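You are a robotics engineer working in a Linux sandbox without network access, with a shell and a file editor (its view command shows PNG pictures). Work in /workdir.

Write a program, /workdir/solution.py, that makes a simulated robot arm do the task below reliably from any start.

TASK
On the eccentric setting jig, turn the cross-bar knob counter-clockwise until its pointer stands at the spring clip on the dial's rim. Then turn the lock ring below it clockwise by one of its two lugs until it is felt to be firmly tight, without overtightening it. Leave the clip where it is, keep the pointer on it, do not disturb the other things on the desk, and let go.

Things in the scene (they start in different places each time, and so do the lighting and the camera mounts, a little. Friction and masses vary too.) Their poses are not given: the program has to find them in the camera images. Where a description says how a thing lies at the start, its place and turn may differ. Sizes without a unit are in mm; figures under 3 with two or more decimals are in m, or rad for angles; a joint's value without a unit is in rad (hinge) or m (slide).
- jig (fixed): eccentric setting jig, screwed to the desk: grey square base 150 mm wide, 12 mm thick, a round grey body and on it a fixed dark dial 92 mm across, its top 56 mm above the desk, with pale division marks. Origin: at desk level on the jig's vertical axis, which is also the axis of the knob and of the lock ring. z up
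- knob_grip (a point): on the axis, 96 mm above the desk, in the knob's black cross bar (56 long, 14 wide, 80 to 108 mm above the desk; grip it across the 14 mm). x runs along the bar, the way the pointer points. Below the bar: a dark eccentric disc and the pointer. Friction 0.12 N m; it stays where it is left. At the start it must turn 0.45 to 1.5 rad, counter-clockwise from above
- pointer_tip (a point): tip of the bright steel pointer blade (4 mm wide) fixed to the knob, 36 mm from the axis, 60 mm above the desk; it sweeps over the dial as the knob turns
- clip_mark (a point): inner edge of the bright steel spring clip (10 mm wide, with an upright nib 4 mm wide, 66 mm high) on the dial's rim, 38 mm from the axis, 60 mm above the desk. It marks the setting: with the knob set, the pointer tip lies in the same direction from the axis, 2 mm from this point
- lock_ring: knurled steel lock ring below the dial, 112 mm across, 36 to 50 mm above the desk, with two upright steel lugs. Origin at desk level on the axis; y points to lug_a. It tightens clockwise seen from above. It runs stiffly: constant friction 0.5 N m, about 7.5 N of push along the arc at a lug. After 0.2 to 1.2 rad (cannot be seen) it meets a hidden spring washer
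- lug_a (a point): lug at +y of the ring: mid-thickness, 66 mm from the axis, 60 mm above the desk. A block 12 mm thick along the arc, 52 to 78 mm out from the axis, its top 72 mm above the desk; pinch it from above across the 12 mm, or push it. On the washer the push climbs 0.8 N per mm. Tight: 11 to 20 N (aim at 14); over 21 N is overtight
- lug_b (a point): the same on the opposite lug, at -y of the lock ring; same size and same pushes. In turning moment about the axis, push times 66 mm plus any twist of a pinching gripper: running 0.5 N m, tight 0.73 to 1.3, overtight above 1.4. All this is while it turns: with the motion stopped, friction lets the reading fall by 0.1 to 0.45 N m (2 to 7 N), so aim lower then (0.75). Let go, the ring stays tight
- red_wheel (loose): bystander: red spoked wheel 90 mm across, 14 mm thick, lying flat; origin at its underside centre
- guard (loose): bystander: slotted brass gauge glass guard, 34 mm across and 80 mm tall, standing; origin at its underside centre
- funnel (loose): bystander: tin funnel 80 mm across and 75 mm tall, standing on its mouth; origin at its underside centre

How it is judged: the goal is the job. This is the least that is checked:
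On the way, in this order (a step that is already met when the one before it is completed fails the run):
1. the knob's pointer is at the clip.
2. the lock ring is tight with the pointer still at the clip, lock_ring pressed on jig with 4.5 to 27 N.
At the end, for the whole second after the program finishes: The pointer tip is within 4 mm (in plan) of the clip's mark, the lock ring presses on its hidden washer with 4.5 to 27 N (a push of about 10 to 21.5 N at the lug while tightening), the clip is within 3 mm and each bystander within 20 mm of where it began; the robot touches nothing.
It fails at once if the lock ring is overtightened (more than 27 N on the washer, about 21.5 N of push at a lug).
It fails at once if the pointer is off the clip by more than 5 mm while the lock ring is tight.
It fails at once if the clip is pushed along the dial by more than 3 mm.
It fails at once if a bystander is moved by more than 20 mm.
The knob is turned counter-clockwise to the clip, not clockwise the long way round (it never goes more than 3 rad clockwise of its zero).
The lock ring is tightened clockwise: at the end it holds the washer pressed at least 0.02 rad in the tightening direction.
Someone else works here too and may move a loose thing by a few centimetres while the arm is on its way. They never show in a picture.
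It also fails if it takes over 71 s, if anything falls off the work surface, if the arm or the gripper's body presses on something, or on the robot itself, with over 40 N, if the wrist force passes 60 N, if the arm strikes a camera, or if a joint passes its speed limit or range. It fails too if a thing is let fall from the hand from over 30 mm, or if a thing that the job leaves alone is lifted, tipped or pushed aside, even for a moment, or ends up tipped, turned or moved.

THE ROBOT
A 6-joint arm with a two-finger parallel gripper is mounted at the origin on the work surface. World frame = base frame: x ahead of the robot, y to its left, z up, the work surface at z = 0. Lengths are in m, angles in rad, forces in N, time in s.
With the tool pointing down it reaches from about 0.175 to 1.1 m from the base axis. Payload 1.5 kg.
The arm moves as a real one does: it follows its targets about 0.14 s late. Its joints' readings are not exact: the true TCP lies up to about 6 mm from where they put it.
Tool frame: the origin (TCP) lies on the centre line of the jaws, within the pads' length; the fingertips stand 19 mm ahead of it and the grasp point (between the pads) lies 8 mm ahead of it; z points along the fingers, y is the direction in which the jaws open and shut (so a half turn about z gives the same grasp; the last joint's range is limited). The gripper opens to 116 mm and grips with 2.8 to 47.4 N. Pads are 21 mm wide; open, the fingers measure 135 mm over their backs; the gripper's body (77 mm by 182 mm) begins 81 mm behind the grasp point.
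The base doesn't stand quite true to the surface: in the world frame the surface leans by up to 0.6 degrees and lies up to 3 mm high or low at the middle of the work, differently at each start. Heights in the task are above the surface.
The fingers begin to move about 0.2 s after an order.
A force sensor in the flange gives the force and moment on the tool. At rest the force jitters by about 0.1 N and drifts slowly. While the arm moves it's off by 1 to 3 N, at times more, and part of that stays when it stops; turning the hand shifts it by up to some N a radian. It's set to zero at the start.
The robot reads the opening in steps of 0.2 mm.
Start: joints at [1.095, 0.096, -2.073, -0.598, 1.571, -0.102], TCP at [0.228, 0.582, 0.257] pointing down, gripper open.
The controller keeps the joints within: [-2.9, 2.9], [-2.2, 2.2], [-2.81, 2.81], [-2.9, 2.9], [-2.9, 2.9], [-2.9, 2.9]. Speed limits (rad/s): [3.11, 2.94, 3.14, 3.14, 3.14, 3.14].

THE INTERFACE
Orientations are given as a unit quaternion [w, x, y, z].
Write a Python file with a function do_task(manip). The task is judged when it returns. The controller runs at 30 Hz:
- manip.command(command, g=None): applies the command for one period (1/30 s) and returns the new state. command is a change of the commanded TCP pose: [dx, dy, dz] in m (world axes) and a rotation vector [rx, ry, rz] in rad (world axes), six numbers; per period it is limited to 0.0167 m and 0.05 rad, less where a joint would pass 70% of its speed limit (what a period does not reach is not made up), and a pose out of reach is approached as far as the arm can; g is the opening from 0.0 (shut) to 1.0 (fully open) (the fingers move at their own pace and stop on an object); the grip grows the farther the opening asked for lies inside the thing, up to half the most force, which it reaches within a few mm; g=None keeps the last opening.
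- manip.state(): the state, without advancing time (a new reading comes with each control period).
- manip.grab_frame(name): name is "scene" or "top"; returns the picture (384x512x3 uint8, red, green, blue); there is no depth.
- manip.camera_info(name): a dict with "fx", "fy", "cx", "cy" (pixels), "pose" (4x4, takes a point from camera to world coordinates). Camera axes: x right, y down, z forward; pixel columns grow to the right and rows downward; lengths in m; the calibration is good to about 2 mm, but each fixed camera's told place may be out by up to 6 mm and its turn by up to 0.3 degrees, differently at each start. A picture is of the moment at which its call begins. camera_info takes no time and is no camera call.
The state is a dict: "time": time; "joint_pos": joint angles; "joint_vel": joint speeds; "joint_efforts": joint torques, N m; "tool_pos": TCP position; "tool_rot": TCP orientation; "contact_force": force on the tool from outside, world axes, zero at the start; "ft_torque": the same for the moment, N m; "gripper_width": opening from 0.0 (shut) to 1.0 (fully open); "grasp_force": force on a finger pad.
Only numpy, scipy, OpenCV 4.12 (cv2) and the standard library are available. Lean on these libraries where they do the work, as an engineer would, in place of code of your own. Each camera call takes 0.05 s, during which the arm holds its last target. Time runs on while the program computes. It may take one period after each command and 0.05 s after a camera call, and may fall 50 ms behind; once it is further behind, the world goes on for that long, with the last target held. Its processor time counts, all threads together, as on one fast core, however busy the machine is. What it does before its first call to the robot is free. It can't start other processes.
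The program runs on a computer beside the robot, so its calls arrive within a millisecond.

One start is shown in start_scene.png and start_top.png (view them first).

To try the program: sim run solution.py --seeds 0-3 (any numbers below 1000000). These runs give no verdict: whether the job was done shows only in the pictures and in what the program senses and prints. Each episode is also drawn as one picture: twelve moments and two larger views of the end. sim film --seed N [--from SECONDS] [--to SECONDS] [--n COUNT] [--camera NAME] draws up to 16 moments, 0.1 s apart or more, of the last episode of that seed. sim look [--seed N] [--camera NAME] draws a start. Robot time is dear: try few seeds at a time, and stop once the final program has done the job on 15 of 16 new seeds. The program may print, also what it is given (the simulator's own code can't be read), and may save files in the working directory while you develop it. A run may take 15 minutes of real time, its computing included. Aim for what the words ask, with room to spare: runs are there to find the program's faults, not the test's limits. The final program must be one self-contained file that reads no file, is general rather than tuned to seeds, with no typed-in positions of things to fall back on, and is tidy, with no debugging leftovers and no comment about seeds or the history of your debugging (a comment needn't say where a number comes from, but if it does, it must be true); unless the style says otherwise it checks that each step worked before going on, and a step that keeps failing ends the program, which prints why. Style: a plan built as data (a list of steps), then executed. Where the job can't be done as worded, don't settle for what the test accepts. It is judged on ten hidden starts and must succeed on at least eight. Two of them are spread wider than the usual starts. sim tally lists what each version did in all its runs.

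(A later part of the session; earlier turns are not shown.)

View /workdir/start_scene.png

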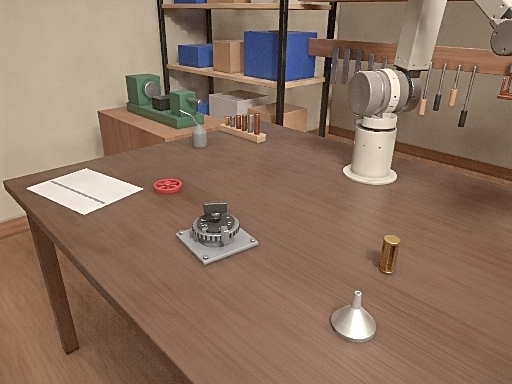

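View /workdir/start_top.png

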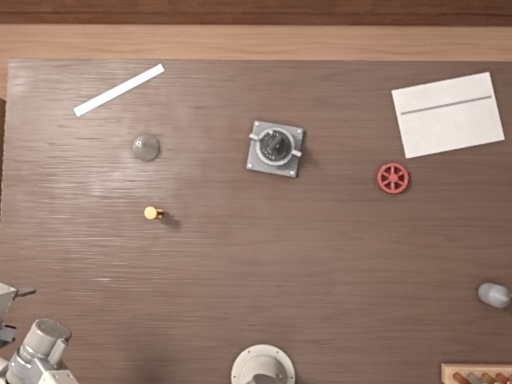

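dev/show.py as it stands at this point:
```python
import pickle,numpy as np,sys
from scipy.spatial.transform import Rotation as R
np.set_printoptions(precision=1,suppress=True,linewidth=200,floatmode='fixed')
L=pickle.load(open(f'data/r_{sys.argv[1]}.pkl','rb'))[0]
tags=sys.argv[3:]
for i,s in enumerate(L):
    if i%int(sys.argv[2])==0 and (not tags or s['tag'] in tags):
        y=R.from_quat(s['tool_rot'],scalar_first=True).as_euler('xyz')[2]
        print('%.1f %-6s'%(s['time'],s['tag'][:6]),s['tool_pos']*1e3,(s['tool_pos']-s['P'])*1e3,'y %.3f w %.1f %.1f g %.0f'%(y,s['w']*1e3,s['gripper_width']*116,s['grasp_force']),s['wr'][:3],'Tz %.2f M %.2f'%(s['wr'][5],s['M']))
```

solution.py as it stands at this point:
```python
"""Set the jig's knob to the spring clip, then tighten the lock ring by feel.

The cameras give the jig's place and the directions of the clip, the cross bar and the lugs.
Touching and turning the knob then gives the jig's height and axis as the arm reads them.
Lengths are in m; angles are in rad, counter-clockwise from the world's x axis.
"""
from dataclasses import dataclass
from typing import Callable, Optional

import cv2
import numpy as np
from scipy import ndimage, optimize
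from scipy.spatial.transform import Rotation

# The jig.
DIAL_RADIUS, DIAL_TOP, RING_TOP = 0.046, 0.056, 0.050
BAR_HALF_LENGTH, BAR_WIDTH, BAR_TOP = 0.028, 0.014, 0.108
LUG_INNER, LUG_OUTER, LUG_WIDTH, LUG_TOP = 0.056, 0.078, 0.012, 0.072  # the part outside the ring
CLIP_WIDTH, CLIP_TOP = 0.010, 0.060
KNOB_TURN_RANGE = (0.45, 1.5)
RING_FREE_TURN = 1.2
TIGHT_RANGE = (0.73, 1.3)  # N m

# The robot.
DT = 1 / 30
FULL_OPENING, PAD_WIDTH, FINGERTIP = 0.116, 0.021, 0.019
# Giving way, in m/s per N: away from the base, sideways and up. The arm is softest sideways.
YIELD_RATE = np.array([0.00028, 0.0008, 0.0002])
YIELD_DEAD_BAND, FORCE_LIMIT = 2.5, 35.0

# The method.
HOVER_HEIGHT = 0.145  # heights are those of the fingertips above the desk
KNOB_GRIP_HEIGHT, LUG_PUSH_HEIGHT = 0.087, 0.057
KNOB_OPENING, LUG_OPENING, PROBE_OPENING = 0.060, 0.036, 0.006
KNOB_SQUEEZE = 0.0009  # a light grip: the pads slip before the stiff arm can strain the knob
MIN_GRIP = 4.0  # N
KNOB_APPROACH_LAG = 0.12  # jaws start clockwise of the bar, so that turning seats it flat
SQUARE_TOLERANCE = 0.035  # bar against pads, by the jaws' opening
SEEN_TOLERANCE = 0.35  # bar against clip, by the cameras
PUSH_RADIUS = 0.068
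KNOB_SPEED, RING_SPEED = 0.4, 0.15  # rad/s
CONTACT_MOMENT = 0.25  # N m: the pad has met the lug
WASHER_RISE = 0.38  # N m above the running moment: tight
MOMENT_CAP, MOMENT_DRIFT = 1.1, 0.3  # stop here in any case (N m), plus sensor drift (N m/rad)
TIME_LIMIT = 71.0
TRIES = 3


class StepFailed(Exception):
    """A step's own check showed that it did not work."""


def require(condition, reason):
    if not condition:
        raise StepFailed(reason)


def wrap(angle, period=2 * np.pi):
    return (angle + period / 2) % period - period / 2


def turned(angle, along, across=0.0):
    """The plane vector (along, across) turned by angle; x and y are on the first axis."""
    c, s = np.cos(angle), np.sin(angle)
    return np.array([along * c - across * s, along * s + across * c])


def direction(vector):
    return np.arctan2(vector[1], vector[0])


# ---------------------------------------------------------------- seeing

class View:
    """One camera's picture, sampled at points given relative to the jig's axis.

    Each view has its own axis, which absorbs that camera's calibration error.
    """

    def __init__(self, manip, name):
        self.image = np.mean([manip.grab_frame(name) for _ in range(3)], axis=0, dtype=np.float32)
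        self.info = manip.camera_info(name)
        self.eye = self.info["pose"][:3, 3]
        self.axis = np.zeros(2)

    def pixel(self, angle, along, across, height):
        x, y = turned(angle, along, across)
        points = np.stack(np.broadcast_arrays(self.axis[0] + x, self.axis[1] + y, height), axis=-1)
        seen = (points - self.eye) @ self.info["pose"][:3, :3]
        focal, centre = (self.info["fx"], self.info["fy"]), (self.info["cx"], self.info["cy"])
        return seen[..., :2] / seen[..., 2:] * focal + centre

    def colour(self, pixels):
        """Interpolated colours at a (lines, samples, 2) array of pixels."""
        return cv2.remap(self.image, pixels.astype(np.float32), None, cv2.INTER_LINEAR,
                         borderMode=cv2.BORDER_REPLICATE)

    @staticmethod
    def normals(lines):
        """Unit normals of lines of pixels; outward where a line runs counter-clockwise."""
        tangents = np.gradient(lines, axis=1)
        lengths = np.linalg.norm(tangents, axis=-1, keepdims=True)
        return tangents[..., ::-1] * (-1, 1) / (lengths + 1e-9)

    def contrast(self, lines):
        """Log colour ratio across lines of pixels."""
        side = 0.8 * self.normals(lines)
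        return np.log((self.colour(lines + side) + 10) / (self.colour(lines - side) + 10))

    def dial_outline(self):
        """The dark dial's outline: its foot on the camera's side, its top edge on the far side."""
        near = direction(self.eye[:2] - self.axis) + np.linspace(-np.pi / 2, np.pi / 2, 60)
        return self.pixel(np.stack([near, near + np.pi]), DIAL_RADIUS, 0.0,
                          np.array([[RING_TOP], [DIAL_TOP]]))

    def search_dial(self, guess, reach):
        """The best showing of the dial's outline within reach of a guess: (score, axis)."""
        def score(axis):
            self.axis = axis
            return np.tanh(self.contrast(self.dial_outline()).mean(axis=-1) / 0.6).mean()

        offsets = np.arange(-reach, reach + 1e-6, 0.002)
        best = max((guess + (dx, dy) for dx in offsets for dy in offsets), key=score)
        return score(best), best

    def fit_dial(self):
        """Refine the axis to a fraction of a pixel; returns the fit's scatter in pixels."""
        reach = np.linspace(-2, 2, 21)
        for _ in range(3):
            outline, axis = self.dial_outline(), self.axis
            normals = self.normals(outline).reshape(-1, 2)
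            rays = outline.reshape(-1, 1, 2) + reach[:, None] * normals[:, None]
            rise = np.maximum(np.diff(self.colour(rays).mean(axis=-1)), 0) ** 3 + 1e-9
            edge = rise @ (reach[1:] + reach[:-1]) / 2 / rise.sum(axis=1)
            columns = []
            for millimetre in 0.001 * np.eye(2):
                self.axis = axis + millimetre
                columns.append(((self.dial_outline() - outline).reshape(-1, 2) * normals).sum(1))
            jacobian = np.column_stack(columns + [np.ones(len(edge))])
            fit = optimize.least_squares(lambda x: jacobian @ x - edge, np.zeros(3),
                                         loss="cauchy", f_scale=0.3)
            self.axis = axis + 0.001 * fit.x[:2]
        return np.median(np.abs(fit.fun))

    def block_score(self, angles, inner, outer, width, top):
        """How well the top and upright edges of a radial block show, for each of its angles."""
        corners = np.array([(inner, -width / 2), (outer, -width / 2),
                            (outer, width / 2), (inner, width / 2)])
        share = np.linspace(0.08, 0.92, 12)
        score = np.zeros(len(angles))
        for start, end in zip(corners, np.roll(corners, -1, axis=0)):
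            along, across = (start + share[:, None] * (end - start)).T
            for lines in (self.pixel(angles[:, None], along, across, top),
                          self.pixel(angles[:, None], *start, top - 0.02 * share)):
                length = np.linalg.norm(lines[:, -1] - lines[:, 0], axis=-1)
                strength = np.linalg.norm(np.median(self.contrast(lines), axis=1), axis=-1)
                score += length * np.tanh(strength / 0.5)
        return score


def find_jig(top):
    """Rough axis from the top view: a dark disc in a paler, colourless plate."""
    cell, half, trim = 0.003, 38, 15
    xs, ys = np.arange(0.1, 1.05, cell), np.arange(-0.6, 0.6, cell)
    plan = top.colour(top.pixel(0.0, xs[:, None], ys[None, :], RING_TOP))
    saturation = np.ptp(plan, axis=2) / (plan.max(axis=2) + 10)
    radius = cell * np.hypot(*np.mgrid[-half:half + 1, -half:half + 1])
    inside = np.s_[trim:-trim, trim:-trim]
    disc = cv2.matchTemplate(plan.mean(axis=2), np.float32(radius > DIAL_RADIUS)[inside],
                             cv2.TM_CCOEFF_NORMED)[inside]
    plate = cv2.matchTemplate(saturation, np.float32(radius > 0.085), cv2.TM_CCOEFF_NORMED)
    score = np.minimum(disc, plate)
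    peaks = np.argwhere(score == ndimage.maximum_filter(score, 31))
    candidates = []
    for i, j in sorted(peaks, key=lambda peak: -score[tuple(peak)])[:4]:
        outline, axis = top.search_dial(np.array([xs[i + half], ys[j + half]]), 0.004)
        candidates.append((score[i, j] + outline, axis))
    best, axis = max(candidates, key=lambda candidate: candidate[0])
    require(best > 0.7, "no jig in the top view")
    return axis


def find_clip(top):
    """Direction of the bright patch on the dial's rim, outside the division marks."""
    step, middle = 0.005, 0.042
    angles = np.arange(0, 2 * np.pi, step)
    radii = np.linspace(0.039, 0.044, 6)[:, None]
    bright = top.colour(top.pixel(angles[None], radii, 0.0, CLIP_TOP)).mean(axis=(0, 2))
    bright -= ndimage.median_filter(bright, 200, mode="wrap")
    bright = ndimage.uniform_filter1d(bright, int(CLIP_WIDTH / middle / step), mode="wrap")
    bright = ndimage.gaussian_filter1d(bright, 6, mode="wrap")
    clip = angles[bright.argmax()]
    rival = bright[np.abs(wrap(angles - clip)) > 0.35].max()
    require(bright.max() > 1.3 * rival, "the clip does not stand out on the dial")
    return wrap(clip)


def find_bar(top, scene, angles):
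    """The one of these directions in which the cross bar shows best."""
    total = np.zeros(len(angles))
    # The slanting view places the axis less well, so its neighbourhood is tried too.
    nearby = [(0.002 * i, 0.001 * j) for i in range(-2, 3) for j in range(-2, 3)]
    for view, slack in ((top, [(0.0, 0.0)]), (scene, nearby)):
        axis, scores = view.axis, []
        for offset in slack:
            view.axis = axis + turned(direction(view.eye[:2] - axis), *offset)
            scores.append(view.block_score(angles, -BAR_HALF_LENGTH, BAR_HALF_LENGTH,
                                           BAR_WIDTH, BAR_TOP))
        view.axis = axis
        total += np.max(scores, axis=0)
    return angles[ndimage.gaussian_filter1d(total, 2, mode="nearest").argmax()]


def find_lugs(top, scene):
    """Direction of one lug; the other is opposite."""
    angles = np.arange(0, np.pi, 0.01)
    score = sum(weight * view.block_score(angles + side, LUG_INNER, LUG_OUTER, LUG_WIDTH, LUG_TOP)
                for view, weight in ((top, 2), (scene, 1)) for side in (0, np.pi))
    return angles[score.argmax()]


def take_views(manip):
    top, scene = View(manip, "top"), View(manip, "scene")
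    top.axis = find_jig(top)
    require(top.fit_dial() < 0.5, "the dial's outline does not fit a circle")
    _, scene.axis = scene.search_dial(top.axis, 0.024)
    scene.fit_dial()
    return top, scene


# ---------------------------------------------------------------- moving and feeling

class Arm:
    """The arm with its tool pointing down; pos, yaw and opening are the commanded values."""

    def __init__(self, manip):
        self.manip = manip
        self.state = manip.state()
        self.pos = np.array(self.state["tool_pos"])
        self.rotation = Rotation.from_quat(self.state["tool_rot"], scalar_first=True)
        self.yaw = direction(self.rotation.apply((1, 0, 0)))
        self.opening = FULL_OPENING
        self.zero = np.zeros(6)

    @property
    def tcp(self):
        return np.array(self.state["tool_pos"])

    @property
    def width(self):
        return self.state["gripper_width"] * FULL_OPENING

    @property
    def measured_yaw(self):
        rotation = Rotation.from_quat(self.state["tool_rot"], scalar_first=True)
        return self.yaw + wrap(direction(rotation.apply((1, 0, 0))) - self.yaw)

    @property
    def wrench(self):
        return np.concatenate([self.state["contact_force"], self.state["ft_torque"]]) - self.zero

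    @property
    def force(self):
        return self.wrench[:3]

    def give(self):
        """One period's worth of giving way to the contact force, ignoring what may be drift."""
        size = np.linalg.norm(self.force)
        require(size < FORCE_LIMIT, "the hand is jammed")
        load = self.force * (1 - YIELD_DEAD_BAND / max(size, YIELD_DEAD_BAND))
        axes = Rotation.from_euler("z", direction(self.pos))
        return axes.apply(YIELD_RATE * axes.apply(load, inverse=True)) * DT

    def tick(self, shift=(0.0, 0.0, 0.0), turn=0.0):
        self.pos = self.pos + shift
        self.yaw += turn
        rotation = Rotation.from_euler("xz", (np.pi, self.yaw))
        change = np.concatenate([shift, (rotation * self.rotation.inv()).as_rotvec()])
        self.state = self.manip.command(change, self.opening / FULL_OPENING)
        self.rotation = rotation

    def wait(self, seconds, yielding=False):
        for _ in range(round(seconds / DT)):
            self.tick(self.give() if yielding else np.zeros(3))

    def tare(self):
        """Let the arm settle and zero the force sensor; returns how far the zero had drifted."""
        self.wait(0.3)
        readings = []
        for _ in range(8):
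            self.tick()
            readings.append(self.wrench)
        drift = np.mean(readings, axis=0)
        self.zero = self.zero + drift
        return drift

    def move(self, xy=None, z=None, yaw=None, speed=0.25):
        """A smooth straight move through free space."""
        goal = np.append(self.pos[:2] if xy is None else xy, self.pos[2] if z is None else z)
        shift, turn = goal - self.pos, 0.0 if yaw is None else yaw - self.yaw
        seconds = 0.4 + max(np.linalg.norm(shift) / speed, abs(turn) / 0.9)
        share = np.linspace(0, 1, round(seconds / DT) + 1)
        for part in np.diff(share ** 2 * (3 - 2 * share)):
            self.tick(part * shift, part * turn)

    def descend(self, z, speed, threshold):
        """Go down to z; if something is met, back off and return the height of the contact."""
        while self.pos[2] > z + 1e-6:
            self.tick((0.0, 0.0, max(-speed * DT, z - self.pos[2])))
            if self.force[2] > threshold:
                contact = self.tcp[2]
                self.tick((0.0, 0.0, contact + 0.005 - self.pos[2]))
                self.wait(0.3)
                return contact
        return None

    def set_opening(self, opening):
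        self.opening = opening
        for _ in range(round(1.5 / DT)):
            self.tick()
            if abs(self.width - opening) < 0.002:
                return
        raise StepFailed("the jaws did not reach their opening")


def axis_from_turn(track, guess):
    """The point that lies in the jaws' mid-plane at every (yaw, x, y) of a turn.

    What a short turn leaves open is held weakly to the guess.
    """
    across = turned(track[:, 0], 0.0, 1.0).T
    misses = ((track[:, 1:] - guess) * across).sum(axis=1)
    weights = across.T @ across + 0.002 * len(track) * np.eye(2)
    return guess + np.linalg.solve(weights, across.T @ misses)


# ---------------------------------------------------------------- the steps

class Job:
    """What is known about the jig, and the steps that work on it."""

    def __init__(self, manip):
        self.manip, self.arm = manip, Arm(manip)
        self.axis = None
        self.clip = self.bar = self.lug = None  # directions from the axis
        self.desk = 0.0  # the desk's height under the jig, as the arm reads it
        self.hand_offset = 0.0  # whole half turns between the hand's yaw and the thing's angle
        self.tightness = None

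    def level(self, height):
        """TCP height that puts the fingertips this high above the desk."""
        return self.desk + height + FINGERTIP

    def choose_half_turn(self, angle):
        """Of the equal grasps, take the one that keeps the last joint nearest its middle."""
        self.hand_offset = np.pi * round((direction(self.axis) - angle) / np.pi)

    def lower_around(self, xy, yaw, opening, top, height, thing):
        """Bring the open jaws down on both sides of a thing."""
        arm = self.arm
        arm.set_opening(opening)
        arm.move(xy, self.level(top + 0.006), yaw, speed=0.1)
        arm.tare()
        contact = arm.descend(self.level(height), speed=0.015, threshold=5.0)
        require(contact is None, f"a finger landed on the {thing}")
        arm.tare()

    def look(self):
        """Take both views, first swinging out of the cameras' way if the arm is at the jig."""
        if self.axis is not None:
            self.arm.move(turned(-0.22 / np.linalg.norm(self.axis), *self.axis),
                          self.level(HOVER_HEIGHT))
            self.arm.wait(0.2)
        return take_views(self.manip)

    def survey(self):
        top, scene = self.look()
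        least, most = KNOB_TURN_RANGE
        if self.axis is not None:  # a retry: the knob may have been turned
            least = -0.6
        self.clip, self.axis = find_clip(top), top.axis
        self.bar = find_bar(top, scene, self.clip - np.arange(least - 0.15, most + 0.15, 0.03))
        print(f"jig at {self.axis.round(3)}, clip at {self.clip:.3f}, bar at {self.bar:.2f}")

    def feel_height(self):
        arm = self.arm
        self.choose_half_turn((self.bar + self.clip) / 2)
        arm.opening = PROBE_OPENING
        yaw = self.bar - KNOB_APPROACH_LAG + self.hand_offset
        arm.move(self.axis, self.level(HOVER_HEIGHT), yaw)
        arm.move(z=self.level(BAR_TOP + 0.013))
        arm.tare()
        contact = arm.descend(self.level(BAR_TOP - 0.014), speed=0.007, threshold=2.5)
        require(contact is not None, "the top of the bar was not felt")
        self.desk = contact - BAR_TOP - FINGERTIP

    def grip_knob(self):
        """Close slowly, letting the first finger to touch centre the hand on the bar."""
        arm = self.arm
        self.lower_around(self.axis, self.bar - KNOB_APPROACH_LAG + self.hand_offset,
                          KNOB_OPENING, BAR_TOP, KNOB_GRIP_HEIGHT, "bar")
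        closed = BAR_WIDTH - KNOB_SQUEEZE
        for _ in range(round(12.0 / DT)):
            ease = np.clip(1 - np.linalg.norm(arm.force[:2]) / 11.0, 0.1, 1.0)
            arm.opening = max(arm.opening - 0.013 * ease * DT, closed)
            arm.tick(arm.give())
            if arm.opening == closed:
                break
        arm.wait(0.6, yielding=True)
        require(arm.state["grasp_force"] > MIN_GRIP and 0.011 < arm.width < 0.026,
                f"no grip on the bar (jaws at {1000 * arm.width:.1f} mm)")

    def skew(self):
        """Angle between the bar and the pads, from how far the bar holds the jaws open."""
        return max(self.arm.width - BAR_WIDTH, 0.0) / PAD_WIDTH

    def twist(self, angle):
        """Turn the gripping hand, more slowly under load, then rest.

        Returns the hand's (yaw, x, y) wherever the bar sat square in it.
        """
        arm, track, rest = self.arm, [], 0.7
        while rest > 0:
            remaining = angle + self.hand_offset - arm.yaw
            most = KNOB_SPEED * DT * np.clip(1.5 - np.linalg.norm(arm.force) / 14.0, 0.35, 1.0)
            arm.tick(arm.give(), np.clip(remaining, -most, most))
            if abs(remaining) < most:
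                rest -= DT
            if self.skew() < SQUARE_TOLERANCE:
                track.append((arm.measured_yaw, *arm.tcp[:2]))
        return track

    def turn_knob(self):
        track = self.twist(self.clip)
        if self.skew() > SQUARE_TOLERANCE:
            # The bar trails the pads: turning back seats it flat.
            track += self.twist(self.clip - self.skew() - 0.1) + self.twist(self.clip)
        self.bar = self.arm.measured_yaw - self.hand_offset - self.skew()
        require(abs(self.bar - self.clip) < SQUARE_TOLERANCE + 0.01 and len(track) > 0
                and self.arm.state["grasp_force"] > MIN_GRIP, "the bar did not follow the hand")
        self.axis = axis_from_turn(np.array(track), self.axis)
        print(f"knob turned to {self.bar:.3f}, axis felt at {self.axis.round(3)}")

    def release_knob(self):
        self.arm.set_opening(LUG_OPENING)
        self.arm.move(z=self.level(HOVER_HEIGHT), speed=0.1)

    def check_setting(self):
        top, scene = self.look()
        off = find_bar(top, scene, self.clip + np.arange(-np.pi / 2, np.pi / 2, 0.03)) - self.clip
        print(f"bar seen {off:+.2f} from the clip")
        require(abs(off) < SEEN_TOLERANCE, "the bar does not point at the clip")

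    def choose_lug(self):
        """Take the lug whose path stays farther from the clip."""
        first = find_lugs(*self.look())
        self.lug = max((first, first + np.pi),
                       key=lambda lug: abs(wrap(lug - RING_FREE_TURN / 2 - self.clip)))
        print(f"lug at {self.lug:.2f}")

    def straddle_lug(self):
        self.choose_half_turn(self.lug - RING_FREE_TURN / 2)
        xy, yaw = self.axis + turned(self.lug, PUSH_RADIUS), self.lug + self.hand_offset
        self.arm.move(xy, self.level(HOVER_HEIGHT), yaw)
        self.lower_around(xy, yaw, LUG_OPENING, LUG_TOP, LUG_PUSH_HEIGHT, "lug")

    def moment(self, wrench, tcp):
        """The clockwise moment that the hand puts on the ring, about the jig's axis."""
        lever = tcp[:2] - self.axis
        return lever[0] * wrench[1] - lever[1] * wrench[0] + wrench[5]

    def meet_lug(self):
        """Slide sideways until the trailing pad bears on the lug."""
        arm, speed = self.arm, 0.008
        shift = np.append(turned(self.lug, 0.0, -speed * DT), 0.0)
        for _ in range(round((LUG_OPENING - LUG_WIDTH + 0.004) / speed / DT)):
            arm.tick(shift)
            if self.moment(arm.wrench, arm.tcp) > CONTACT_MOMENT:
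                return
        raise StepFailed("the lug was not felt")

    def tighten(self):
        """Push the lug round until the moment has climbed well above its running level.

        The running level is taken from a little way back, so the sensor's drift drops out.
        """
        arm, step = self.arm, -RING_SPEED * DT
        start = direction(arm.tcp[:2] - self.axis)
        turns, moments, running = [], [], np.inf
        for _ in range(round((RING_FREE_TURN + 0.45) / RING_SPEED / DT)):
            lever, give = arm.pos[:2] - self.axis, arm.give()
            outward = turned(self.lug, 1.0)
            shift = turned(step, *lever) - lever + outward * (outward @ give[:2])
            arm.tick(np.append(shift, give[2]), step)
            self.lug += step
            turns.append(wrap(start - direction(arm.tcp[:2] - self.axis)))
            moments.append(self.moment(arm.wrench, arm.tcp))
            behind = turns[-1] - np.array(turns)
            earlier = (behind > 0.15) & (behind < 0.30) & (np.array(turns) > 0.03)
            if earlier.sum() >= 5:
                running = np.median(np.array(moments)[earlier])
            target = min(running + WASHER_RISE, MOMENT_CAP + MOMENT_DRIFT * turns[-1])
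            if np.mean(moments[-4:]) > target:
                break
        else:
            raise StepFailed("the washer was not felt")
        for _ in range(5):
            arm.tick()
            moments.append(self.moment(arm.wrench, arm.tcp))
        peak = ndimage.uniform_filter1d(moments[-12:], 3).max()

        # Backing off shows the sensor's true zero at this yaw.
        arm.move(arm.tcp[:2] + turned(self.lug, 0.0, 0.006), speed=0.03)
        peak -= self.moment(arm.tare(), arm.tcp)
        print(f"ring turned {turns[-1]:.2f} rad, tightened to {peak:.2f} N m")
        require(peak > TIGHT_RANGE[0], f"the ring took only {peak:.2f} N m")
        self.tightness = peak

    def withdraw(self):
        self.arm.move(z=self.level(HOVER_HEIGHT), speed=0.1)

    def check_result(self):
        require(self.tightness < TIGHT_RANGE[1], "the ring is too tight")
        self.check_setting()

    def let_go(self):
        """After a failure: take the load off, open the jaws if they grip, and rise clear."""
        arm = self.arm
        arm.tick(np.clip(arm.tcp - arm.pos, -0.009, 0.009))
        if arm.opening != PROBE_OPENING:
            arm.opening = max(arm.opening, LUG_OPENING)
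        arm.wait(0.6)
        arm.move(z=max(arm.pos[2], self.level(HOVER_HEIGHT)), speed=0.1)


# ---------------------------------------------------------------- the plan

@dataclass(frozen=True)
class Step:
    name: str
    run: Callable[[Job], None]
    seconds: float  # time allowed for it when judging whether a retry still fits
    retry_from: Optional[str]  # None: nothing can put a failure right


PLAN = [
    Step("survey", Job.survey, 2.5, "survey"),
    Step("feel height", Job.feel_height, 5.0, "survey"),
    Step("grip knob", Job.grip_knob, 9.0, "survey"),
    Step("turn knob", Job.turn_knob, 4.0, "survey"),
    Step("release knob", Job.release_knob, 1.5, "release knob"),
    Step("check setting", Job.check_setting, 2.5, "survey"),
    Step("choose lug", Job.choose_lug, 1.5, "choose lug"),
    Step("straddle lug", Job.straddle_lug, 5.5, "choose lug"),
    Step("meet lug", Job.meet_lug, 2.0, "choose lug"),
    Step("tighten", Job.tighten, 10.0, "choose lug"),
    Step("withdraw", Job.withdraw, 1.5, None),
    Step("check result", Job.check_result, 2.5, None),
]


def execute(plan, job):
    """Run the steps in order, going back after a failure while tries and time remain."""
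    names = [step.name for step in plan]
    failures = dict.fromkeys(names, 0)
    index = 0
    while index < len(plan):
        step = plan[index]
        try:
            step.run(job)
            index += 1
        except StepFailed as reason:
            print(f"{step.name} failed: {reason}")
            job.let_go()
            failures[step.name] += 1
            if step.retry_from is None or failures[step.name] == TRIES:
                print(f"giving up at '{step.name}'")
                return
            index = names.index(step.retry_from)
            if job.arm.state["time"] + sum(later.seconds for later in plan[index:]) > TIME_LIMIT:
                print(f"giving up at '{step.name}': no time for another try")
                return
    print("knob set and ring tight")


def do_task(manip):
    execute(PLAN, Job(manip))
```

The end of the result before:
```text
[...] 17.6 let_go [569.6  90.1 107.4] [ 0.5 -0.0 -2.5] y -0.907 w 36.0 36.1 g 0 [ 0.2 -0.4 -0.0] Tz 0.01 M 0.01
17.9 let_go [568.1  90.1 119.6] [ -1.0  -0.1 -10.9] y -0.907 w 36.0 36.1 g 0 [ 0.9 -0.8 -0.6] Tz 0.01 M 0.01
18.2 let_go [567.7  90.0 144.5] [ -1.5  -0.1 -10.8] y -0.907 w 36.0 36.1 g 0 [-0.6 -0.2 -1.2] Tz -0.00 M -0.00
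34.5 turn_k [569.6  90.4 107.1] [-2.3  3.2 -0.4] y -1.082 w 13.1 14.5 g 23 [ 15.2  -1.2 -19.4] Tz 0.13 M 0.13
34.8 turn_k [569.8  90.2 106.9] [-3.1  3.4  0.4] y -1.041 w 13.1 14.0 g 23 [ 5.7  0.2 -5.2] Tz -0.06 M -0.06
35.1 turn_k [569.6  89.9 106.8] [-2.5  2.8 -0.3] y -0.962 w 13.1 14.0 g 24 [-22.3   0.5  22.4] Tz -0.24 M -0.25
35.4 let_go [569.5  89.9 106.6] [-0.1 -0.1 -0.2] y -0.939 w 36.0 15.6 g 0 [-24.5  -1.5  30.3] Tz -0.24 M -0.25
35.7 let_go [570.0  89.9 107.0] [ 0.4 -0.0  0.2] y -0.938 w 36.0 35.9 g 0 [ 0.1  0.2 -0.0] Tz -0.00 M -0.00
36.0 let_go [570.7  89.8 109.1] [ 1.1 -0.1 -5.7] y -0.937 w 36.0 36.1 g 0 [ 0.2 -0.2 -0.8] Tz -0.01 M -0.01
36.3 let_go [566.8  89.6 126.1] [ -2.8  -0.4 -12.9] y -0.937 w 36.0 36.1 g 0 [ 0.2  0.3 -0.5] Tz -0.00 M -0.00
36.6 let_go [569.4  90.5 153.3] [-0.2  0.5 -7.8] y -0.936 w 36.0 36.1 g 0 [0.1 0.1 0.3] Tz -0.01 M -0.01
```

```bash
cd /workdir; python3 - <<'E'
s=open('solution.py').read()
def rep(a,b):
    global s
    assert s.count(a)==1,a
    s=s.replace(a,b)
rep("KNOB_SQUEEZE = 0.0009  # a light grip: the pads slip before the stiff arm can strain the knob\nMIN_GRIP = 4.0  # N\n",
    "KNOB_PLAY = 0.0005  # the jaws turn the bar like a spanner; clamped, the arm would strain it\n")
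rep("2.5, 35.0","1.5, 42.0")
rep("SQUARE_TOLERANCE = 0.035","SQUARE_TOLERANCE = 0.045")
rep("""    def wait(self, seconds, yielding=False):
        for _ in range(round(seconds / DT)):
            self.tick(self.give() if yielding else np.zeros(3))
""",'''    def give_across(self):
        """As give, but only for the force across the jaws, and at the same height."""
        across = np.append(turned(self.yaw, 0.0, 1.0), 0.0)
        return self.give(across * (across @ self.force)) * (1, 1, 0)

    def wait(self, seconds):
        for _ in range(round(seconds / DT)):
            self.tick()
''')
a=s.index("    def give(self):");b=s.index("    def tick(")
s=s[:a]+'''    def give(self, force):
        """One period's worth of giving way to a force, ignoring what may be drift."""
        require(np.linalg.norm(self.force) < FORCE_LIMIT, "the hand is jammed")
        load = force * (1 - YIELD_DEAD_BAND / max(np.linalg.norm(force), YIELD_DEAD_BAND))
        axes = Rotation.from_euler("z", direction(self.pos))
        return axes.apply(YIELD_RATE * axes.apply(load, inverse=True)) * DT

'''+s[b:]
rep("self.axis, arm.give()","self.axis, arm.give(arm.force)")
a=s.index("    def grip_knob");b=s.index("    def release_knob")
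s=s[:a]+'''    def grip_knob(self):
        """Close slowly, letting the first finger to touch centre the hand on the bar."""
        arm, closed = self.arm, BAR_WIDTH + KNOB_PLAY
        self.lower_around(self.axis, self.bar - KNOB_APPROACH_LAG + self.hand_offset,
                          KNOB_OPENING, BAR_TOP, KNOB_GRIP_HEIGHT, "bar")
        for _ in range(round(12.0 / DT)):
            ease = np.clip(1 - np.linalg.norm(arm.force[:2]) / 11.0, 0.1, 1.0)
            arm.opening = max(arm.opening - 0.013 * ease * DT, closed)
            arm.tick(arm.give_across())
            if arm.opening == closed:
                break
        self.twist(arm.yaw, rest=0.4)
        require(arm.width < 0.026, f"the jaws stopped at {1000 * arm.width:.1f} mm")
        # The pads hold a skewed bar too well to square it, but turning towards it does.
        for sense in (1, -1):
            if self.skew() > SQUARE_TOLERANCE:
                self.twist(arm.yaw + sense * self.skew(), rest=0.4)
        require(self.skew() < SQUARE_TOLERANCE, "the bar does not sit square in the jaws")

    def skew(self):
        """Largest angle between the bar and the pads that the jaws' opening allows."""
        return max(self.arm.width - BAR_WIDTH, 0.0) / PAD_WIDTH

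    def twist(self, yaw, rest):
        """Turn the hand on the bar, more slowly under load; returns its (yaw, x, y) on the way."""
        arm, track = self.arm, []
        while rest > 0:
            remaining = yaw - arm.yaw
            most = KNOB_SPEED * DT * np.clip(1.5 - np.linalg.norm(arm.force) / 14.0, 0.35, 1.0)
            arm.tick(arm.give_across(), np.clip(remaining, -most, most))
            track.append((arm.measured_yaw, *arm.tcp[:2]))
            if abs(remaining) < most:
                rest -= DT
        return np.array(track)

    def turn_knob(self):
        """Turn to the clip, allowing for the play; a squeeze then shows that the bar came along."""
        arm, yaw = self.arm, self.clip + self.hand_offset
        play = np.sign(yaw - arm.yaw) * KNOB_PLAY / PAD_WIDTH
        track = self.twist(yaw + play / 2, rest=0.6)
        arm.opening = BAR_WIDTH - 0.002
        arm.wait(0.5)
        require(arm.state["grasp_force"] > 8.0 and self.skew() < SQUARE_TOLERANCE
                and abs(arm.measured_yaw - yaw) < 0.03, "the bar did not follow the hand")
        self.axis = axis_from_turn(track, self.axis)
        print(f"hand turned to {arm.measured_yaw - self.hand_offset:.3f}, "
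              f"jaws at {1000 * arm.width:.1f} mm, axis felt at {self.axis.round(3)}")

'''+s[b:]
open('solution.py','w').write(s)
E
cat solution.py dev/tail.py > dev/logged.py; for s in 112 107 110; do sim run dev/logged.py --seeds $s | grep -v drawn; k=$(ls -t data | head -1 | sed 's/r_//;s/.pkl//'); python3 dev/show.py $k 9 grip_knob turn_knob let_go | awk '$1>13'; done
```

```text
seed 112: ran (49.11 s, 0.57 s of it while the program computed)
  peaks (forces smoothed over 0.04 s; joint_speed as a share of its limit): {'wrist_N': 24.19, 'joint_speed': 0.19}
  printed:
    jig at [0.571 0.09 ], clip at 0.295, bar at -1.00
    hand turned to 0.309, jaws at 14.0 mm, axis felt at [0.574 0.084]
    bar seen -0.04 from the clip
    lug at 4.14
    ring turned 1.21 rad, tightened to 0.94 N m
    bar seen -0.01 from the clip
    knob set and ring tight
    key 754 desk 0.0015
1 run
13.1 grip_k [571.5  91.0 108.3] [0.1 0.7 0.7] y -1.115 w 29.7 32.7 g 0 [-0.3 -0.1 -0.0] Tz -0.01 M -0.01
13.4 grip_k [571.5  91.0 108.2] [0.1 0.7 0.7] y -1.115 w 25.9 28.9 g 0 [ 0.1 -0.3 -0.2] Tz 0.00 M 0.00
13.7 grip_k [571.5  91.0 108.2] [0.1 0.7 0.7] y -1.115 w 22.1 25.0 g 0 [ 0.2 -0.2 -0.1] Tz 0.00 M 0.00
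14.0 grip_k [571.4  91.0 108.2] [0.0 0.6 0.7] y -1.114 w 18.3 21.2 g 2 [-1.1 -0.4  0.5] Tz 0.02 M 0.02
14.3 grip_k [570.6  90.9 107.7] [-0.4  1.1  0.2] y -1.114 w 17.0 18.1 g 4 [-6.7 -2.5  6.9] Tz 0.07 M 0.08
14.6 grip_k [570.3  90.9 107.4] [-0.3  1.5 -0.1] y -1.114 w 15.7 16.8 g 3 [-6.6 -3.0  8.4] Tz 0.07 M 0.07
14.9 grip_k [569.8  90.8 107.1] [-0.4  1.8 -0.4] y -1.114 w 14.5 15.4 g 4 [-4.6 -4.2  6.0] Tz 0.07 M 0.08
15.2 grip_k [569.8  90.9 107.1] [-0.2  2.2 -0.4] y -1.113 w 14.5 14.7 g 10 [-3.4 -2.5  5.8] Tz 0.09 M 0.09
15.5 turn_k [569.6  90.9 107.0] [-0.2  2.5 -0.5] y -1.082 w 14.5 14.5 g 0 [-1.3 -0.4  1.8] Tz 0.02 M 0.02
15.8 turn_k [569.4  90.8 106.8] [-0.4  2.5 -0.7] y -0.970 w 14.5 14.7 g 7 [-4.8 -2.1  7.1] Tz -0.18 M -0.17
16.1 turn_k [569.0  90.4 106.6] [-0.3  3.3 -1.0] y -0.891 w 14.5 14.7 g 9 [-11.2  -1.2  17.7] Tz -0.19 M -0.18
16.4 turn_k [568.7  90.1 106.3] [-0.2  3.8 -1.2] y -0.847 w 14.5 14.7 g 8 [-10.3   1.6  17.1] Tz -0.17 M -0.17
16.7 turn_k [568.6  89.7 106.2] [-0.2  3.9 -1.3] y -0.804 w 14.5 14.7 g 8 [-8.7  2.4 14.9] Tz -0.16 M -0.17
17.0 turn_k [568.4  89.4 106.0] [-0.3  3.9 -1.5] y -0.757 w 14.5 14.7 g 8 [-6.8  2.5 12.8] Tz -0.15 M -0.16
17.3 turn_k [568.2  89.1 105.9] [-0.5  3.8 -1.6] y -0.707 w 14.5 14.7 g 8 [-7.3  2.3 13.1] Tz -0.15 M -0.17
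17.6 turn_k [568.1  88.7 105.7] [-0.6  3.7 -1.8] y -0.657 w 14.5 14.7 g 7 [-8.0  2.1 13.7] Tz -0.15 M -0.17
17.9 turn_k [567.9  88.4 105.6] [-0.7  3.6 -1.9] y -0.607 w 14.5 14.7 g 7 [-6.8  1.0 12.6] Tz -0.15 M -0.16
18.2 turn_k [567.8  88.0 105.4] [-0.7  3.5 -2.1] y -0.556 w 14.5 14.7 g 7 [-8.3  1.3 13.1] Tz -0.16 M -0.19
18.5 turn_k [567.6  87.7 105.4] [-0.9  3.4 -2.1] y -0.503 w 14.5 14.7 g 7 [-7.0  0.4 10.5] Tz -0.15 M -0.17
18.8 turn_k [567.4  87.3 105.4] [-1.1  3.3 -2.1] y -0.434 w 14.5 14.7 g 7 [-7.8 -0.2 11.7] Tz -0.16 M -0.18
19.1 turn_k [567.3  86.9 105.4] [-1.2  3.3 -2.1] y -0.376 w 14.5 14.7 g 8 [-9.5  0.4 13.0] Tz -0.16 M -0.19
19.4 turn_k [567.2  86.6 105.3] [-1.3  3.3 -2.2] y -0.331 w 14.5 14.7 g 7 [-8.4 -0.1 12.4] Tz -0.16 M -0.19
19.7 turn_k [567.1  86.3 105.2] [-1.3  3.2 -2.3] y -0.282 w 14.5 14.7 g 7 [-8.6 -0.5 12.1] Tz -0.17 M -0.20
20.0 turn_k [567.1  85.9 105.2] [-1.3  3.1 -2.3] y -0.230 w 14.5 14.7 g 7 [-9.6 -0.8 11.8] Tz -0.17 M -0.21
20.3 turn_k [567.1  85.5 105.1] [-1.4  3.0 -2.4] y -0.178 w 14.5 14.7 g 7 [-8.7 -1.1 13.1] Tz -0.17 M -0.21
20.6 turn_k [567.0  85.2 105.1] [-1.4  2.9 -2.4] y -0.129 w 14.5 14.7 g 7 [-9.3 -1.5 10.9] Tz -0.17 M -0.21
20.9 turn_k [567.1  84.9 105.0] [-1.4  2.8 -2.5] y -0.078 w 14.5 14.7 g 7 [-10.1  -1.9  11.0] Tz -0.16 M -0.20
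21.2 turn_k [567.0  84.5 105.0] [-1.5  2.6 -2.5] y -0.025 w 14.5 14.7 g 7 [-7.9 -1.8 11.3] Tz -0.17 M -0.21
21.5 turn_k [567.1  84.2 105.0] [-1.5  2.6 -2.5] y 0.027 w 14.5 14.7 g 7 [-9.5 -3.1 12.3] Tz -0.15 M -0.20
21.8 turn_k [567.1  83.9 104.9] [-1.5  2.5 -2.6] y 0.077 w 14.5 14.7 g 7 [-8.9 -3.2 10.9] Tz -0.15 M -0.20
22.1 turn_k [567.1  83.5 105.0] [-1.5  2.4 -2.5] y 0.130 w 14.5 14.7 g 7 [-9.3 -4.1 10.3] Tz -0.16 M -0.20
22.4 turn_k [567.2  83.2 105.0] [-1.4  2.3 -2.6] y 0.184 w 14.5 14.7 g 7 [-9.9 -4.6 10.5] Tz -0.16 M -0.21
22.7 turn_k [567.2  82.9 105.0] [-1.4  2.1 -2.6] y 0.237 w 14.5 14.7 g 7 [-8.0 -4.2  9.9] Tz -0.16 M -0.20
23.0 turn_k [567.3  82.5 105.0] [-1.4  1.9 -2.5] y 0.297 w 14.5 14.7 g 7 [-7.0 -5.5  9.1] Tz -0.17 M -0.20
23.3 turn_k [567.3  82.4 105.0] [-1.4  2.0 -2.5] y 0.308 w 14.5 14.7 g 7 [-6.7 -3.8  8.8] Tz -0.16 M -0.19
23.6 turn_k [567.3  82.4 105.0] [-1.4  2.0 -2.5] y 0.309 w 12.0 14.7 g 7 [-6.9 -3.6  8.6] Tz -0.16 M -0.20
23.9 turn_k [567.4  82.2 105.0] [-1.3  1.9 -2.5] y 0.309 w 12.0 14.0 g 23 [-3.8 -5.2  4.6] Tz -0.10 M -0.11
seed 107: ran (44.51 s, 0.88 s of it while the program computed)
  peaks (forces smoothed over 0.04 s; joint_speed as a share of its limit): {'wrist_N': 15.12, 'joint_speed': 0.23}
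  printed:
    jig at [ 0.484 -0.023], clip at 0.780, bar at -0.57
    hand turned to 0.797, jaws at 14.0 mm, axis felt at [ 0.486 -0.017]
    bar seen -0.01 from the clip
    lug at 4.57
    ring turned 0.74 rad, tightened to 1.02 N m
    bar seen -0.01 from the clip
    knob set and ring tight
    key 264 desk 0.0036
1 run
13.1 grip_k [484.3 -22.2 110.3] [0.2 0.3 0.7] y -0.690 w 27.2 30.3 g 0 [0.0 0.1 0.1] Tz 0.00 M 0.00
13.4 grip_k [484.3 -22.2 110.3] [0.2 0.3 0.7] y -0.690 w 23.4 26.3 g 0 [ 0.3 -0.1  0.1] Tz 0.00 M 0.00
13.7 grip_k [484.9 -21.1 110.6] [0.5 0.6 1.1] y -0.690 w 21.6 22.7 g 6 [10.4  5.9 -8.1] Tz 0.05 M 0.04
14.0 grip_k [485.1 -20.2 110.8] [0.3 0.4 1.2] y -0.690 w 20.4 21.5 g 2 [ 4.6  0.9 -0.5] Tz 0.02 M 0.01
14.3 grip_k [485.2 -19.5 110.9] [0.3 0.4 1.3] y -0.690 w 18.8 20.0 g 4 [ 9.0  1.8 -2.8] Tz 0.03 M 0.00
14.6 grip_k [485.2 -18.6 110.9] [-0.0  0.4  1.3] y -0.690 w 17.9 18.8 g 2 [4.2 1.3 0.6] Tz 0.01 M -0.00
14.9 grip_k [485.1 -17.8 110.3] [-0.3  0.6  0.7] y -0.690 w 15.7 17.4 g 3 [6.8 2.6 3.1] Tz 0.02 M -0.01
15.2 grip_k [485.5 -17.3 110.4] [-0.3 -0.1  0.8] y -0.690 w 15.3 15.9 g 11 [9.7 0.5 1.3] Tz 0.12 M 0.07
15.5 grip_k [485.5 -17.1 110.3] [-0.4 -0.4  0.7] y -0.690 w 14.5 15.6 g 14 [ 6.2 -2.6  4.5] Tz 0.15 M 0.11
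15.8 grip_k [485.5 -17.1 110.3] [-0.5 -0.4  0.7] y -0.690 w 14.5 15.0 g 20 [ 1.1 -2.3  8.1] Tz 0.11 M 0.10
16.1 grip_k [485.4 -17.0 110.2] [-0.5 -0.3  0.7] y -0.674 w 14.5 14.9 g 11 [-0.6 -1.8  8.7] Tz 0.09 M 0.09
16.4 grip_k [485.2 -16.9 110.0] [-0.7 -0.2  0.4] y -0.643 w 14.5 14.5 g 1 [ 0.7 -0.3  1.8] Tz 0.02 M 0.02
16.7 turn_k [484.5 -16.1 109.1] [-1.4  0.6 -0.4] y -0.608 w 14.5 14.5 g 1 [-0.2 -0.6  0.1] Tz 0.01 M 0.01
17.0 turn_k [484.3 -16.2 109.0] [-1.5  1.2 -0.6] y -0.497 w 14.5 14.5 g 5 [-7.3 -4.6  6.3] Tz -0.15 M -0.10
17.3 turn_k [484.2 -16.4 109.0] [-1.3  2.5 -0.6] y -0.409 w 14.5 14.5 g 5 [-9.3 -5.7  7.6] Tz -0.14 M -0.08
17.6 turn_k [484.2 -16.5 109.0] [-1.0  4.1 -0.6] y -0.338 w 14.5 14.7 g 5 [-9.6 -6.9  7.5] Tz -0.12 M -0.06
17.9 turn_k [484.2 -16.8 108.9] [-1.0  4.4 -0.6] y -0.260 w 14.5 14.7 g 6 [-8.6  0.1  7.2] Tz -0.13 M -0.08
18.2 turn_k [484.2 -17.0 108.9] [-1.0  4.3 -0.7] y -0.176 w 14.5 14.7 g 7 [-9.2 -0.3  7.6] Tz -0.12 M -0.07
18.5 turn_k [484.2 -17.1 108.9] [-1.0  4.2 -0.7] y -0.098 w 14.5 14.7 g 7 [-8.8 -0.8  7.7] Tz -0.13 M -0.08
18.8 turn_k [484.2 -17.2 108.9] [-1.0  4.1 -0.7] y -0.021 w 14.5 14.7 g 6 [-9.0 -1.8  8.1] Tz -0.11 M -0.06
19.1 turn_k [484.1 -17.4 108.9] [-1.0  4.0 -0.7] y 0.058 w 14.5 14.7 g 7 [-7.8 -2.3  7.3] Tz -0.11 M -0.07
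19.4 turn_k [484.2 -17.5 108.9] [-1.0  3.9 -0.7] y 0.144 w 14.5 14.7 g 7 [-7.1 -2.5  6.4] Tz -0.12 M -0.08
19.7 turn_k [484.2 -17.7 108.9] [-1.0  3.8 -0.7] y 0.239 w 14.5 14.7 g 7 [-6.4 -3.8  5.3] Tz -0.12 M -0.08
20.0 turn_k [484.2 -17.9 108.9] [-1.0  3.8 -0.6] y 0.342 w 14.5 14.7 g 7 [-4.2 -4.3  4.0] Tz -0.12 M -0.10
20.3 turn_k [484.2 -18.1 109.0] [-1.0  3.8 -0.6] y 0.459 w 14.5 14.7 g 7 [-1.3 -4.1  2.1] Tz -0.10 M -0.10
20.6 turn_k [484.3 -18.3 109.0] [-1.0  4.0 -0.6] y 0.579 w 14.5 14.7 g 7 [ 2.3 -3.8 -1.3] Tz -0.10 M -0.11
20.9 turn_k [484.3 -18.5 109.0] [-1.2  4.5 -0.6] y 0.699 w 14.5 14.7 g 7 [ 6.4 -1.9 -3.6] Tz -0.10 M -0.13
21.2 turn_k [484.5 -18.8 109.0] [-1.3  4.9 -0.6] y 0.790 w 14.5 14.7 g 5 [ 6.1  1.1 -5.5] Tz -0.09 M -0.11
21.5 turn_k [484.5 -19.0 109.0] [-1.2  4.5 -0.6] y 0.797 w 14.5 14.5 g 4 [3.0 8.1 0.9] Tz -0.10 M -0.11
21.8 turn_k [484.5 -19.0 109.0] [-1.1  4.3 -0.6] y 0.797 w 12.0 14.5 g 4 [3.1 8.4 0.4] Tz -0.09 M -0.10
22.1 turn_k [484.5 -19.0 109.0] [-1.1  4.2 -0.6] y 0.797 w 12.0 14.0 g 24 [ 2.9  7.6 -1.5] Tz 0.07 M 0.06
seed 110: ran (46.47 s, 0.63 s of it while the program computed)
  peaks (forces smoothed over 0.04 s; joint_speed as a share of its limit): {'wrist_N': 20.39, 'joint_speed': 0.24}
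  printed:
    jig at [ 0.515 -0.106], clip at 0.740, bar at -0.58
    hand turned to 0.757, jaws at 14.0 mm, axis felt at [ 0.528 -0.107]
    bar seen +0.08 from the clip
    lug at 4.63
    ring turned 0.69 rad, tightened to 0.96 N m
    bar seen +0.08 from the clip
    knob set and ring tight
    key 306 desk 0.0041
1 run
13.1 grip_k [ 515.4 -105.6  110.8] [0.1 0.3 0.8] y -0.700 w 30.7 33.7 g 0 [ 0.2  0.0 -0.0] Tz 0.00 M 0.00
13.4 grip_k [ 515.4 -105.6  110.8] [0.1 0.3 0.8] y -0.700 w 26.8 29.7 g 0 [ 0.1  0.1 -0.0] Tz 0.01 M 0.01
13.7 grip_k [ 515.7 -105.1  110.9] [0.4 0.6 0.9] y -0.700 w 23.5 26.0 g 3 [ 4.5  3.1 -3.8] Tz 0.02 M 0.01
14.0 grip_k [ 516.3 -103.9  111.2] [0.5 0.7 1.1] y -0.698 w 22.4 23.3 g 2 [ 7.2  2.7 -3.9] Tz -0.00 M -0.01
14.3 grip_k [ 516.5 -103.3  111.2] [0.4 0.8 1.1] y -0.699 w 20.4 22.1 g 2 [ 5.2  1.3 -1.5] Tz 0.01 M -0.00
14.6 grip_k [ 516.8 -102.4  111.3] [0.3 0.6 1.2] y -0.699 w 19.3 20.2 g 2 [ 7.6  2.1 -1.9] Tz 0.01 M -0.02
14.9 grip_k [ 516.9 -101.8  111.3] [0.2 0.7 1.2] y -0.699 w 17.3 19.0 g 2 [ 5.5  1.5 -0.8] Tz 0.00 M -0.02
15.2 grip_k [ 517.1 -101.4  111.3] [0.1 0.4 1.2] y -0.699 w 15.9 17.6 g 20 [7.0 0.1 3.1] Tz 0.15 M 0.12
15.5 grip_k [ 517.1 -101.2  111.3] [-0.1  0.1  1.2] y -0.699 w 14.7 17.4 g 20 [ 6.6 -0.4  3.3] Tz 0.12 M 0.09
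15.8 grip_k [ 517.1 -100.9  111.2] [-0.2  0.2  1.1] y -0.700 w 14.5 17.1 g 20 [ 4.5 -0.5  4.3] Tz 0.11 M 0.08
16.1 grip_k [ 517.1 -100.8  111.2] [-0.2  0.3  1.1] y -0.696 w 14.5 16.8 g 20 [ 3.6 -1.3  5.1] Tz 0.12 M 0.10
16.4 grip_k [ 517.0 -100.8  111.2] [-0.2  0.3  1.1] y -0.598 w 14.5 15.0 g 14 [2.5 0.0 4.7] Tz 0.07 M 0.06
16.7 grip_k [ 517.0 -100.7  111.0] [-0.2  0.3  0.9] y -0.564 w 14.5 14.5 g 4 [2.7 0.1 7.7] Tz 0.06 M 0.04
17.0 turn_k [ 516.6 -100.7  110.3] [-0.6  0.3  0.2] y -0.520 w 14.5 14.5 g 0 [ 0.5 -0.2 -0.3] Tz 0.01 M 0.01
17.3 turn_k [ 516.4 -101.4  110.2] [-0.8 -0.1  0.1] y -0.406 w 14.5 14.7 g 7 [-5.1 -4.1  5.6] Tz -0.18 M -0.16
17.6 turn_k [ 515.9 -102.3  110.1] [-0.8  0.9  0.0] y -0.317 w 14.5 14.7 g 11 [-11.6  -9.3   9.5] Tz -0.26 M -0.23
17.9 turn_k [ 515.7 -103.1  110.1] [-0.4  2.7  0.0] y -0.268 w 14.5 14.7 g 8 [-12.5  -5.2  10.9] Tz -0.22 M -0.19
18.2 turn_k [ 515.6 -103.7  110.1] [-0.3  3.1 -0.0] y -0.224 w 14.5 14.7 g 8 [-12.6  -1.7  13.2] Tz -0.16 M -0.13
18.5 turn_k [ 515.5 -104.3  110.0] [-0.3  3.2 -0.0] y -0.182 w 14.5 14.7 g 8 [-12.1  -1.9  12.3] Tz -0.13 M -0.11
18.8 turn_k [ 515.4 -104.9  110.0] [-0.3  3.0 -0.0] y -0.140 w 14.5 14.7 g 8 [-11.8  -1.9  12.3] Tz -0.11 M -0.10
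19.1 turn_k [ 515.3 -105.4  110.1] [-0.3  3.0 -0.0] y -0.098 w 14.5 14.7 g 8 [-11.3  -2.6  11.4] Tz -0.13 M -0.12
19.4 turn_k [ 515.2 -106.0  110.1] [-0.4  2.9 -0.0] y -0.054 w 14.5 14.7 g 8 [-9.7 -3.4 10.4] Tz -0.12 M -0.12
19.7 turn_k [ 515.1 -106.8  110.1] [-0.4  2.9  0.0] y 0.006 w 14.5 14.7 g 9 [-6.5 -6.0  7.1] Tz -0.13 M -0.14
20.0 turn_k [ 514.9 -107.9  110.2] [-0.4  3.0  0.1] y 0.094 w 14.5 14.7 g 10 [ 1.5 -8.0  0.7] Tz -0.15 M -0.14
20.3 turn_k [ 514.9 -109.2  110.2] [-0.3  3.7  0.2] y 0.185 w 14.5 14.7 g 12 [11.9 -8.6 -6.0] Tz -0.14 M -0.10
20.6 turn_k [ 515.0 -110.1  110.2] [-0.1  4.5  0.1] y 0.239 w 14.5 14.7 g 10 [10.7 -4.1 -1.4] Tz -0.11 M -0.07
20.9 turn_k [ 515.2 -111.0  110.2] [0.1 4.8 0.1] y 0.309 w 14.5 14.7 g 11 [13.3 -3.8 -3.3] Tz -0.11 M -0.05
21.2 turn_k [ 515.4 -111.8  110.2] [0.3 5.2 0.1] y 0.367 w 14.5 14.7 g 10 [14.6 -2.0 -4.2] Tz -0.09 M -0.01
21.5 turn_k [ 515.6 -112.5  110.2] [0.5 5.6 0.1] y 0.415 w 14.5 14.7 g 10 [16.1 -0.4 -4.8] Tz -0.09 M 0.01
21.8 turn_k [ 515.8 -113.1  110.2] [0.7 6.0 0.1] y 0.458 w 14.5 14.7 g 10 [16.4  0.9 -4.9] Tz -0.09 M 0.03
22.1 turn_k [ 516.0 -113.7  110.2] [0.8 6.3 0.2] y 0.500 w 14.5 14.7 g 10 [18.0  2.7 -6.3] Tz -0.08 M 0.06
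22.4 turn_k [ 516.2 -114.3  110.2] [1.0 6.7 0.2] y 0.542 w 14.5 14.7 g 10 [19.2  3.8 -6.6] Tz -0.07 M 0.09
22.7 turn_k [ 516.5 -114.8  110.3] [1.1 7.0 0.2] y 0.585 w 14.5 14.7 g 9 [20.0  5.2 -7.0] Tz -0.08 M 0.10
23.0 turn_k [ 516.7 -115.4  110.3] [1.2 7.3 0.2] y 0.627 w 14.5 14.7 g 9 [19.7  6.2 -6.5] Tz -0.08 M 0.11
23.3 turn_k [ 516.9 -116.1  110.3] [1.3 7.5 0.2] y 0.669 w 14.5 14.7 g 8 [19.1  7.5 -5.5] Tz -0.06 M 0.14
23.6 turn_k [ 517.0 -116.8  110.4] [1.2 7.5 0.3] y 0.711 w 14.5 14.7 g 9 [18.0  7.6 -2.7] Tz -0.04 M 0.17
23.9 turn_k [ 517.2 -117.5  110.4] [1.2 7.6 0.3] y 0.752 w 14.5 14.7 g 7 [16.4  7.8 -0.9] Tz -0.04 M 0.17
24.2 turn_k [ 516.2 -118.9  110.0] [ 0.2  6.4 -0.1] y 0.759 w 14.5 14.5 g 2 [6.2 4.7 1.9] Tz 0.06 M 0.14
24.5 turn_k [ 515.8 -119.4  109.7] [-0.2  5.9 -0.4] y 0.759 w 12.0 14.5 g 2 [5.3 3.7 1.5] Tz 0.08 M 0.15
24.8 turn_k [ 515.4 -120.1  109.5] [-0.6  5.1 -0.5] y 0.757 w 12.0 14.0 g 24 [5.6 4.9 3.7] Tz 0.15 M 0.23
```

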